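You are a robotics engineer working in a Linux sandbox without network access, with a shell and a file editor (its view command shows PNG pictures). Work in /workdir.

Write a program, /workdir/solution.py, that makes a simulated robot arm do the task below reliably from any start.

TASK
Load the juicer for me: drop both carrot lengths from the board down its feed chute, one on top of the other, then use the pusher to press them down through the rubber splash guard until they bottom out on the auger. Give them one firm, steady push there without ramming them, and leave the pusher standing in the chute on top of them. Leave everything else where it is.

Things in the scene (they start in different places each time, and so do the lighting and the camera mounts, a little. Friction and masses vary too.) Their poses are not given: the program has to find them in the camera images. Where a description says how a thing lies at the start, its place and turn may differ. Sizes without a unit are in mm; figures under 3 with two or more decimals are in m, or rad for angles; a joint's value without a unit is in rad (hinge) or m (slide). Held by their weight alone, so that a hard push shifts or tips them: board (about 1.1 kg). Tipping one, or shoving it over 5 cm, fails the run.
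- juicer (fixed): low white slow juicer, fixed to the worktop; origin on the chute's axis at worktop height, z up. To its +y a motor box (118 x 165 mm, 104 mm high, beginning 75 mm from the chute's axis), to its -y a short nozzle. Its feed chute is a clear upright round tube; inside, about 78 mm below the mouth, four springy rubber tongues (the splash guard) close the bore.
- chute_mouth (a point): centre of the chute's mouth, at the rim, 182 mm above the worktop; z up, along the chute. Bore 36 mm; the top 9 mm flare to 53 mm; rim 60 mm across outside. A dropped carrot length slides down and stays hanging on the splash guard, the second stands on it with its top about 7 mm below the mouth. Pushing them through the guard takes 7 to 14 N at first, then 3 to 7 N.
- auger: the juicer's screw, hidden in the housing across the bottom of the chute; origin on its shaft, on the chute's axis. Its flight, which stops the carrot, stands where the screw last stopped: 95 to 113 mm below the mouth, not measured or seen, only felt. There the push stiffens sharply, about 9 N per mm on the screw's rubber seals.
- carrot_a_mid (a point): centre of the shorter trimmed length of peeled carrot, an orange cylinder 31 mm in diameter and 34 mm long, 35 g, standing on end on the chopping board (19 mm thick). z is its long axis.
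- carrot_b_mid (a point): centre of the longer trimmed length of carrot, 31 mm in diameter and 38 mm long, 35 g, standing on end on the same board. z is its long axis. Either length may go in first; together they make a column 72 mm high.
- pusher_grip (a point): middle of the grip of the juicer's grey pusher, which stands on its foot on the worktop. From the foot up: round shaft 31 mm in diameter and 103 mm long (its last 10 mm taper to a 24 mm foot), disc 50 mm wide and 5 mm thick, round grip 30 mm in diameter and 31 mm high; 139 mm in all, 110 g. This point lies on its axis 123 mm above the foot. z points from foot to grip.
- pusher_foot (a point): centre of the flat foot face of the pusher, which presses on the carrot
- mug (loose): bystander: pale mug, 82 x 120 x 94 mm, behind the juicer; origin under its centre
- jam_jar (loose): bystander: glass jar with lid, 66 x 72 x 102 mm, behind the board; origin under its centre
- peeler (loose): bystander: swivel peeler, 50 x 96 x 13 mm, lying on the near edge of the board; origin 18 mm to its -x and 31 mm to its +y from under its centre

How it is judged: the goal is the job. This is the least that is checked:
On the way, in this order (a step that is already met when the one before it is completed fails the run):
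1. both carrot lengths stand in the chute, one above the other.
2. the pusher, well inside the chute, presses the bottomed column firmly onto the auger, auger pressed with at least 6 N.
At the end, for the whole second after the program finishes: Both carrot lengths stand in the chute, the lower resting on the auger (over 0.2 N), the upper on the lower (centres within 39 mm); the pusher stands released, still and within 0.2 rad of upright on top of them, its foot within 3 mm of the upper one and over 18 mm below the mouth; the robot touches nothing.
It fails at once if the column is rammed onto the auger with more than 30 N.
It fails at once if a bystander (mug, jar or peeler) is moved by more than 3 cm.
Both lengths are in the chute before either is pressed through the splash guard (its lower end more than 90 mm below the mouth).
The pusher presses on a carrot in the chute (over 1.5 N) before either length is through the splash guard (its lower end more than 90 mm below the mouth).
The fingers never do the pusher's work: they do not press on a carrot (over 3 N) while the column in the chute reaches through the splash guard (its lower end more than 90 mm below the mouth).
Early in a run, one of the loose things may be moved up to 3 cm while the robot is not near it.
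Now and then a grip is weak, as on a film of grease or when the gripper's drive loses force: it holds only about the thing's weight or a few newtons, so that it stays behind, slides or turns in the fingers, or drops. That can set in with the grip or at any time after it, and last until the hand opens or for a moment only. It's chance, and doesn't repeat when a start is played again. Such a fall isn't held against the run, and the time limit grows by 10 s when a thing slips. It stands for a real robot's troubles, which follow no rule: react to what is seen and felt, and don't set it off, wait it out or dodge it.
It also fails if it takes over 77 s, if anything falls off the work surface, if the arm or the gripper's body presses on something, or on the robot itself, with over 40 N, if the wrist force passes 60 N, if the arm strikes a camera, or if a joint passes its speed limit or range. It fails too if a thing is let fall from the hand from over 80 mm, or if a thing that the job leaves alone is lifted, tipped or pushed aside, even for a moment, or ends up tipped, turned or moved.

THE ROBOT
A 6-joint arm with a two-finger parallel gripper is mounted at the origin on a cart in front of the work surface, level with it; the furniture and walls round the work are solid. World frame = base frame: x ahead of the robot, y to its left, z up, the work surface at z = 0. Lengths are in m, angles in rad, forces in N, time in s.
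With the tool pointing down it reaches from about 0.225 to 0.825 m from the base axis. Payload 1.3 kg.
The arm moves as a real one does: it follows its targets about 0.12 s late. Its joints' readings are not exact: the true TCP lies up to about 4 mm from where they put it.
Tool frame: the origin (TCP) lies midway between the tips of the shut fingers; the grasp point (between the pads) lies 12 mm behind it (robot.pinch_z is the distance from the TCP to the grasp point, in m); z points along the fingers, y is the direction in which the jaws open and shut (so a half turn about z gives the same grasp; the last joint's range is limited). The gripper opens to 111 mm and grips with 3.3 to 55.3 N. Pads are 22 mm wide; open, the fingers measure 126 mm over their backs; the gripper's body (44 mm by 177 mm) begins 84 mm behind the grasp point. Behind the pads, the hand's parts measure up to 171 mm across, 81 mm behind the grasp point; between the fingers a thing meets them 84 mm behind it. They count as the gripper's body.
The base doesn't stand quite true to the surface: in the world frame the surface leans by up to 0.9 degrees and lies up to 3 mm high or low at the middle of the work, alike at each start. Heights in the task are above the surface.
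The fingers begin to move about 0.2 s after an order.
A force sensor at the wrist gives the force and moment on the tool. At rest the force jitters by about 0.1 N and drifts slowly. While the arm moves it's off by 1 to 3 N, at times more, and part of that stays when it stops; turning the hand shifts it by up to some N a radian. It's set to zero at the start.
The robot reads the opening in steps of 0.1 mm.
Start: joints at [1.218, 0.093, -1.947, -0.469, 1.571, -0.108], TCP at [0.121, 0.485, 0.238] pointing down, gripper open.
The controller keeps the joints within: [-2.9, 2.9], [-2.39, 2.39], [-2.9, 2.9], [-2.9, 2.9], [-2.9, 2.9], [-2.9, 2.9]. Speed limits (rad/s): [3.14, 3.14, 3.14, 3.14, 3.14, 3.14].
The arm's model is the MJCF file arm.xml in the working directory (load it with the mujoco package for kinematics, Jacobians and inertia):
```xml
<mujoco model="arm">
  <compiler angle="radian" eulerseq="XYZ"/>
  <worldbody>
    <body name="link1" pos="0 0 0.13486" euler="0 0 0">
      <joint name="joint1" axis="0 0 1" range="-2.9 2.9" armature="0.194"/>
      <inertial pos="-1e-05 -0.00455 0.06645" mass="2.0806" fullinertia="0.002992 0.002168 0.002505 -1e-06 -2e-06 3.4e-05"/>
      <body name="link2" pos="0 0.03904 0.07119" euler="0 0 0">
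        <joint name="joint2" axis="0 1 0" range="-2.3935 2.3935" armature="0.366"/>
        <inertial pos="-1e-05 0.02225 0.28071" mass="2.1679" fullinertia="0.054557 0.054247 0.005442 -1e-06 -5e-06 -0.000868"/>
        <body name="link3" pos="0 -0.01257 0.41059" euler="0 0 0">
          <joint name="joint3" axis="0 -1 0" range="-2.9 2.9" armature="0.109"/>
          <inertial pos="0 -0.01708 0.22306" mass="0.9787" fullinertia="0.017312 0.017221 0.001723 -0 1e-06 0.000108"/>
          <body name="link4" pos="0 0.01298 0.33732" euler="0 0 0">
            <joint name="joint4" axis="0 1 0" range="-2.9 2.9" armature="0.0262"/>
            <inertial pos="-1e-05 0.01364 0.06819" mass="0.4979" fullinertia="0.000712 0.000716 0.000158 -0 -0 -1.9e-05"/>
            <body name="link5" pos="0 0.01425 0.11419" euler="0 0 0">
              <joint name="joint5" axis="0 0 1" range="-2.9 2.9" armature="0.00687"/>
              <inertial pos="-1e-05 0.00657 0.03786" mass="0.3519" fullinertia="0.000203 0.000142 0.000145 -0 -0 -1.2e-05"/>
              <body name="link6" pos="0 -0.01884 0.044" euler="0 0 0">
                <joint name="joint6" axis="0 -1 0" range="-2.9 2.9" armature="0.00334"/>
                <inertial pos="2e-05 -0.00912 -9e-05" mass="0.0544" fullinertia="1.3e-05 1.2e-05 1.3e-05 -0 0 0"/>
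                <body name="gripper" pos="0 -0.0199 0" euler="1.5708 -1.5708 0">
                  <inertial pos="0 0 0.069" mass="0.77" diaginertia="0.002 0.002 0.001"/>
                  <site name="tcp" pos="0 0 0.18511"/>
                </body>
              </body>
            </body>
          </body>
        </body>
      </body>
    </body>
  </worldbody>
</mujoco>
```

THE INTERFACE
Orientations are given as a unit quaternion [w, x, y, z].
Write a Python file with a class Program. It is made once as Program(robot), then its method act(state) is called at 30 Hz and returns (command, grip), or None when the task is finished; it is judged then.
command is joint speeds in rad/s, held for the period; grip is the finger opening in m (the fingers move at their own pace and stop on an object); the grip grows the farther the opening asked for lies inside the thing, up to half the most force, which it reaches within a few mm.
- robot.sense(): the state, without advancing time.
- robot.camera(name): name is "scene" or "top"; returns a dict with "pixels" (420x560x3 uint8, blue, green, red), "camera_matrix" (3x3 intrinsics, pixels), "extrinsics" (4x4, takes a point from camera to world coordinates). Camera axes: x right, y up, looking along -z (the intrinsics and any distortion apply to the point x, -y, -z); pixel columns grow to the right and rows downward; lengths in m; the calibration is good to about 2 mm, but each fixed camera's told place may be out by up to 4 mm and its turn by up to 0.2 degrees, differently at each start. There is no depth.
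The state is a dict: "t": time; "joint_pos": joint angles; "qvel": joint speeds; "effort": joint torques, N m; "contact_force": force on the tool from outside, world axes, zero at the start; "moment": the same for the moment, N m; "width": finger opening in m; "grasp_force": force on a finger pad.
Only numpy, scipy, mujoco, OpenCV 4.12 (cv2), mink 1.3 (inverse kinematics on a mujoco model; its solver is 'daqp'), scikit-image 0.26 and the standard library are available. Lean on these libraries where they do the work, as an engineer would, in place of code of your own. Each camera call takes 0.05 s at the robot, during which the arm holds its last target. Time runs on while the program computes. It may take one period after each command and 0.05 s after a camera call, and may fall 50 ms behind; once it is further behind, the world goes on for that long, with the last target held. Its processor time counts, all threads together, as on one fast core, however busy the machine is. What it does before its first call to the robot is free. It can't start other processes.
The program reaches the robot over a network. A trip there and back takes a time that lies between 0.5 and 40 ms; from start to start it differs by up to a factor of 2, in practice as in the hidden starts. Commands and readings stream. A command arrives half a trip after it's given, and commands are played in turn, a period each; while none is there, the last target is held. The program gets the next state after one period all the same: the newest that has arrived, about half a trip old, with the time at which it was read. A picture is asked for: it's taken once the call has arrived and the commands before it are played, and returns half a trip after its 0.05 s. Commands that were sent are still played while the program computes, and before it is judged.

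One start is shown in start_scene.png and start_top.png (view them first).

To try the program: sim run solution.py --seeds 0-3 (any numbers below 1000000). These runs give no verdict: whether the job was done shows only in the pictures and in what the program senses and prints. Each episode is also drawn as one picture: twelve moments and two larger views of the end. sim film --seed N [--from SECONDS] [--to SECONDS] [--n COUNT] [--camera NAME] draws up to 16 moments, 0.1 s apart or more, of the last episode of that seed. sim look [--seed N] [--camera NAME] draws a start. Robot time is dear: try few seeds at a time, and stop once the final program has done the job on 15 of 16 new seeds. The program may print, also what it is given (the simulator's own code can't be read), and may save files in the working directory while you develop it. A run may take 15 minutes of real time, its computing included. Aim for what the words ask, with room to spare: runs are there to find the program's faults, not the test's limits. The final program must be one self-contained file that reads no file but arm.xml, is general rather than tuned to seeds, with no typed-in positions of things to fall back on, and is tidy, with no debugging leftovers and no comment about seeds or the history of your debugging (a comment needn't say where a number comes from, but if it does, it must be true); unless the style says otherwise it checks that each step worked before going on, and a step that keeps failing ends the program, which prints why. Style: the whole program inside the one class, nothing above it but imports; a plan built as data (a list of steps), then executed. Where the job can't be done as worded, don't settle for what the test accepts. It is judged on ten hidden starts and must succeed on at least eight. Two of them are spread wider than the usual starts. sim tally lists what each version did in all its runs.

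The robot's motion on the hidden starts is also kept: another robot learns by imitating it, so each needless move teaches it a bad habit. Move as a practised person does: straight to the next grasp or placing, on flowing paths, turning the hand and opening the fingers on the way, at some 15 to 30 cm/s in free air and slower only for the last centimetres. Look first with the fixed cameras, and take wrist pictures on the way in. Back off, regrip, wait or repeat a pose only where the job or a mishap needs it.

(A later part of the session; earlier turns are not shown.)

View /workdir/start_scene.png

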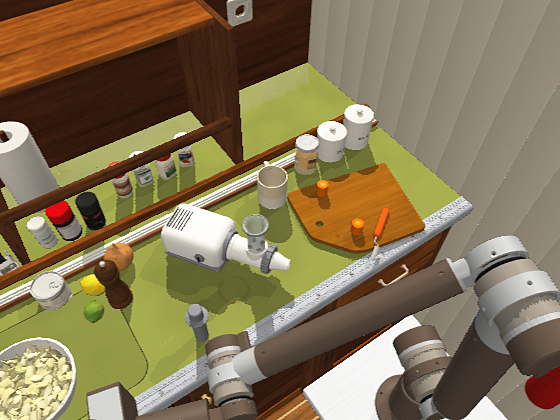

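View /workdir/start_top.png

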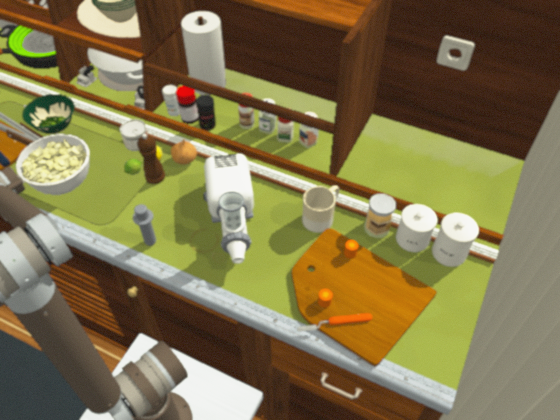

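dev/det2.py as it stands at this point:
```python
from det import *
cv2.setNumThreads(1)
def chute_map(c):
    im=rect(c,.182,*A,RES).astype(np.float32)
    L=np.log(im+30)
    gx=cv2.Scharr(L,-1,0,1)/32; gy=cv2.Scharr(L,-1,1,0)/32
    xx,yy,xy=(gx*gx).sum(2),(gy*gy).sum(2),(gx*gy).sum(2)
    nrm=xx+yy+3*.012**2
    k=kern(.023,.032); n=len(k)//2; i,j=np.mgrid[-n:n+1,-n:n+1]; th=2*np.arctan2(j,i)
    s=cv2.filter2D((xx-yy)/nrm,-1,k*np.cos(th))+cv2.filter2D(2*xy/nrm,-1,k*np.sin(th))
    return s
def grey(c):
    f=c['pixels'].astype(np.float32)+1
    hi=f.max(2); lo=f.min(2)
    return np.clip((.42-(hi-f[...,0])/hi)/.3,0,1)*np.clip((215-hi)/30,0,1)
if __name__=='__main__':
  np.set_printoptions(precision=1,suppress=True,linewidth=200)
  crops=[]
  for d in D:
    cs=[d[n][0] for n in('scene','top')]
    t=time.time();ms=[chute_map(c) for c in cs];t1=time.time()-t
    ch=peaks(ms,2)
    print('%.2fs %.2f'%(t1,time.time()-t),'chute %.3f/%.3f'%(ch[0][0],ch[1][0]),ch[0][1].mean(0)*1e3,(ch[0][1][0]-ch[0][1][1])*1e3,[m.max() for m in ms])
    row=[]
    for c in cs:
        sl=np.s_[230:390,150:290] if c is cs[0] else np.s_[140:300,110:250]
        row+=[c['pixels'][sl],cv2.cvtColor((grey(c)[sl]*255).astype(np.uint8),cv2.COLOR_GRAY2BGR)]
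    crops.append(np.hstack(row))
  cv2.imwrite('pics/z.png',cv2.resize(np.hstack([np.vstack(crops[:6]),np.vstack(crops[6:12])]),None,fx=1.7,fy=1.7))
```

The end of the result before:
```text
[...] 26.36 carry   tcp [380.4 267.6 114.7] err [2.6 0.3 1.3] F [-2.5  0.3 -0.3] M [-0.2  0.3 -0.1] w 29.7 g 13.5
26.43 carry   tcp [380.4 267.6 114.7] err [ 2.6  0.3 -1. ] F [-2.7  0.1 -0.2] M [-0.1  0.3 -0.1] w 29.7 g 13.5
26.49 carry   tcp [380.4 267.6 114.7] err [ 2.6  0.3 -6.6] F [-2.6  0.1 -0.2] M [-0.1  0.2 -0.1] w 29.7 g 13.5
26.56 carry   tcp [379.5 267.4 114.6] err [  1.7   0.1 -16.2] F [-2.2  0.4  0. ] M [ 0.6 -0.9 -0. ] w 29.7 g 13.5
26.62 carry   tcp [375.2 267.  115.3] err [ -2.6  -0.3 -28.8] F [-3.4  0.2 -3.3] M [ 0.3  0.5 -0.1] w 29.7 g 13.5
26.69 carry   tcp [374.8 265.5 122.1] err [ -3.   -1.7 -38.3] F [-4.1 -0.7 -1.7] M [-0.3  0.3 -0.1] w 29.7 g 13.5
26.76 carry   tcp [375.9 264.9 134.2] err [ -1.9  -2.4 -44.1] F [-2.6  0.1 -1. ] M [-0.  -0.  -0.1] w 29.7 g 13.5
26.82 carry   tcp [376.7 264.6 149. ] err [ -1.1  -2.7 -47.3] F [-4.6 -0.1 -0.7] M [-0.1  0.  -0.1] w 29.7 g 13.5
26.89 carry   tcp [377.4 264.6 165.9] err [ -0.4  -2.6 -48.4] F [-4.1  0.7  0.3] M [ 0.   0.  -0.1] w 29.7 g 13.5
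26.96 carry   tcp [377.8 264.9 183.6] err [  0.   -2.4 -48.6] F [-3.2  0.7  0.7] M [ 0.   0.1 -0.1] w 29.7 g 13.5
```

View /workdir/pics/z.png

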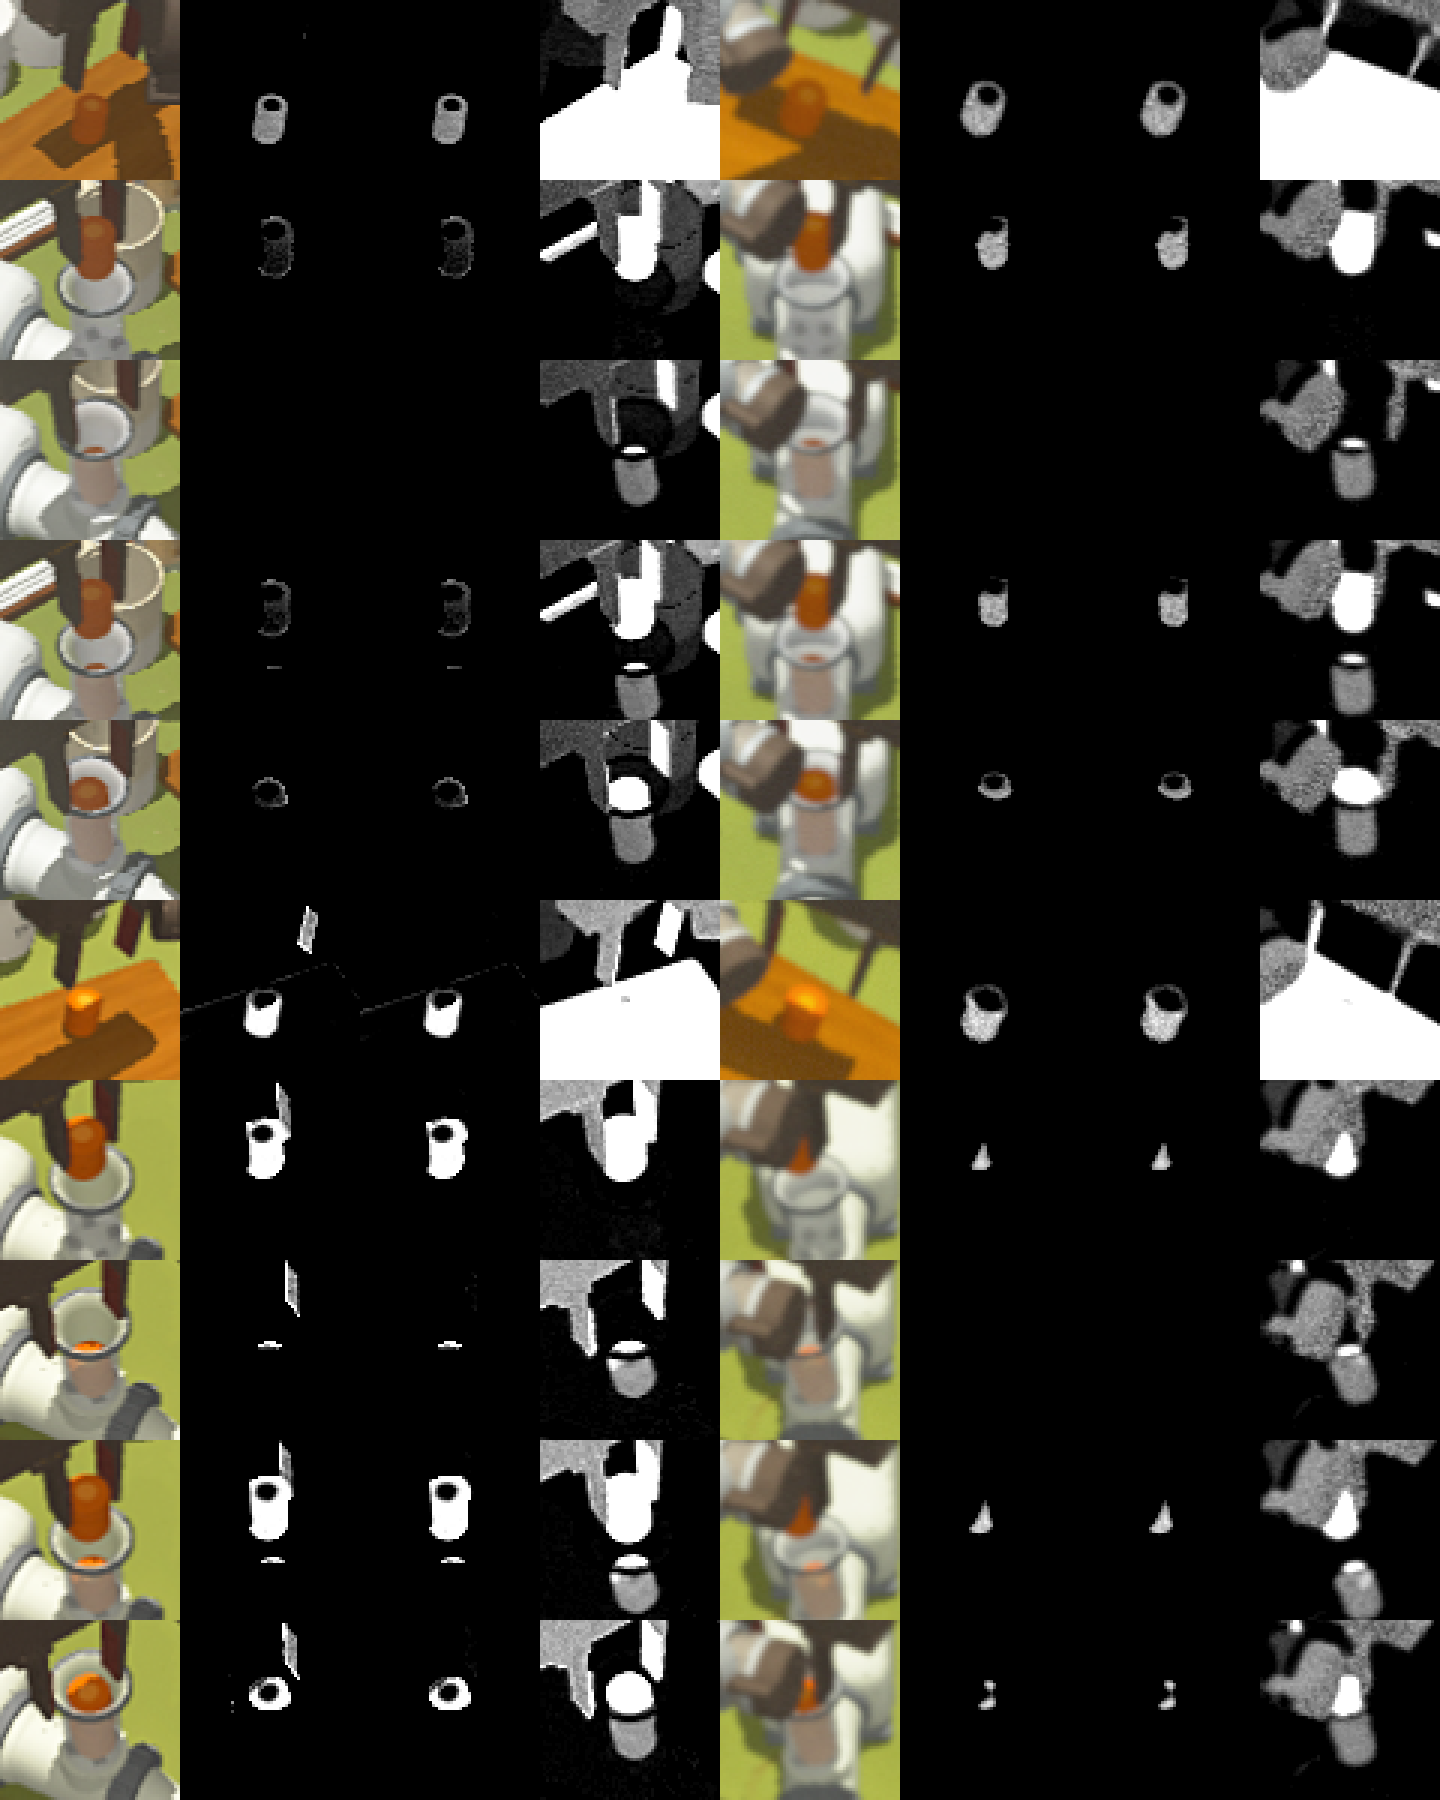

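```bash
cd /workdir; cat > dev/rim.py <<'E'
from det2 import *
from scipy import optimize
def fit(c,p0,z=.181):
    g=np.log(c['pixels'].astype('f')[...,1:].sum(2)+20)
    a=np.linspace(0,2*np.pi,48,endpoint=False); e=np.c_[np.cos(a),np.sin(a),0*a]
    def f(p):
        v=[ni.map_coordinates(g,proj(c,np.r_[p,z]+r*e).T[::-1],order=1) for r in(.025,.029,.033)]
        return -np.mean(np.tanh((v[0]-v[1])/.2)+np.tanh((v[2]-v[1])/.2))
    r=optimize.minimize(f,p0,method='Nelder-Mead',options=dict(initial_simplex=p0+np.array([[0,0],[.002,0],[0,.002]]),xatol=5e-5))
    return r.x,r.fun
np.set_printoptions(precision=1,suppress=True,linewidth=200)
cr=[];av=[[],[]]
for d in D:
    cs=[d[n][0] for n in('scene','top')]
    ch=peaks([chute_map(c) for c in cs],1)[0][1]; ca=peaks([carrot_map(c) for c in cs],2)
    r=[fit(c,p) for c,p in zip(cs,ch)]
    print([(x[0]-p)*1e3 for x,p in zip(r,ch)],[round(x[1],2) for x in r],'disp',(r[0][0]-r[1][0])*1e3,'carrots',np.mean([c[1][0]-c[1][1] for c in ca],0)*1e3)
    row=[]
    for k,(c,(p,_)) in enumerate(zip(cs,r)):
        im=rect(c,.181,p[0]-.04,p[0]+.0399,p[1]-.04,p[1]+.0399,.00025)[:320,:320].copy(); av[k].append(im.astype(float))
        for a in np.arange(24)*np.pi/12: cv2.circle(im,(int(160+120*np.cos(a)),int(160+120*np.sin(a))),1,(0,0,255),-1)
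        row.append(im)
    cr.append(np.vstack(row))
cr[-1]=np.vstack([np.mean(a,0).astype(np.uint8) for a in av])
cv2.imwrite('pics/z.png',np.vstack([np.hstack(cr[:6]),np.hstack(cr[6:12])]))
# furniture
def tri(a,b,d=D[0]):
    M=np.zeros((3,3));v=np.zeros(3)
    for c,uv in((d['scene'][0],a),(d['top'][0],b)):
        o=c['extrinsics'][:3,3];r=back(c,uv,0)-o;r/=np.linalg.norm(r);Q=np.eye(3)-np.outer(r,r);M+=Q;v+=Q@o
    return np.linalg.solve(M,v)*1e3
for n,a,b in(('can1',(367,116),(463,213)),('can2',(340,132),(421,205)),('jar',(311,146),(381,192)),('mug',(276,178),(321,186)),('mill',(110,272),(146,122)),('onion',(123,262),(184,138))): print(n,tri(a,b))
E
python dev/rim.py
```

View /workdir/pics/z.png

```text
[array([ 0.3, -0.9]), array([-0.3, -0.4])] [np.float64(-1.65), np.float64(-0.88)] disp [ 4.7 -2.3] carrots [ 4.2 -1.1]
[array([ 1.7, -1.6]), array([-0.9, -1.1])] [np.float64(-1.41), np.float64(-0.97)] disp [-8.8 -0.2] carrots [-10.5   1.5]
[array([ 0.6, -0.9]), array([ 1.5, -1.3])] [np.float64(-1.2), np.float64(-0.76)] disp [-6.3  3.4] carrots [-8.   6.5]
[array([-0.2,  0.6]), array([-1.1, -0.9])] [np.float64(-0.83), np.float64(-0.69)] disp [3.4 1.8] carrots [3.1 1.3]
[array([ 1.7, -1.8]), array([-2.2, -1. ])] [np.float64(-0.98), np.float64(-0.96)] disp [4.9 3. ] carrots [6.6 2.1]
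[array([ 0.4, -0. ]), array([-2.2, -1.6])] [np.float64(-0.95), np.float64(-0.82)] disp [6.  3.7] carrots [6.4 0.6]
[array([-0.4, -0.7]), array([-2.2, -1.4])] [np.float64(-1.01), np.float64(-0.82)] disp [ 3.4 -1.3] carrots [ 2.7 -0.5]
[array([ 0.5, -2.2]), array([-2.6, -1.3])] [np.float64(-1.21), np.float64(-0.97)] disp [-4.6 -1.7] carrots [-6.6  1.3]
[array([ 0.2, -0.1]), array([-0.7, -0.6])] [np.float64(-1.37), np.float64(-0.77)] disp [4.9 1.2] carrots [ 5.7 -1.9]
[array([ 0. , -0.3]), array([1.4, 1. ])] [np.float64(-0.66), np.float64(-0.67)] disp [-7.2  4. ] carrots [-7.6  2.3]
[array([ 1.3, -0.2]), array([-1.6, -1.2])] [np.float64(-0.99), np.float64(-0.82)] disp [-0.3  1.3] carrots [0.1 0.8]
[array([ 0.7, -2.5]), array([-1.1, -0.7])] [np.float64(-1.63), np.float64(-0.92)] disp [4.  0.3] carrots [ 2.6 -0.4]
can1 [ 679.9 -413.3  123.9]
can2 [ 678.6 -317.6  106.5]
jar [ 678.9 -216.9  102.9]
mug [639.2 -74.3  93.3]
mill [569.  395.6 161.5]
onion [662.  358.1  40.8]
```

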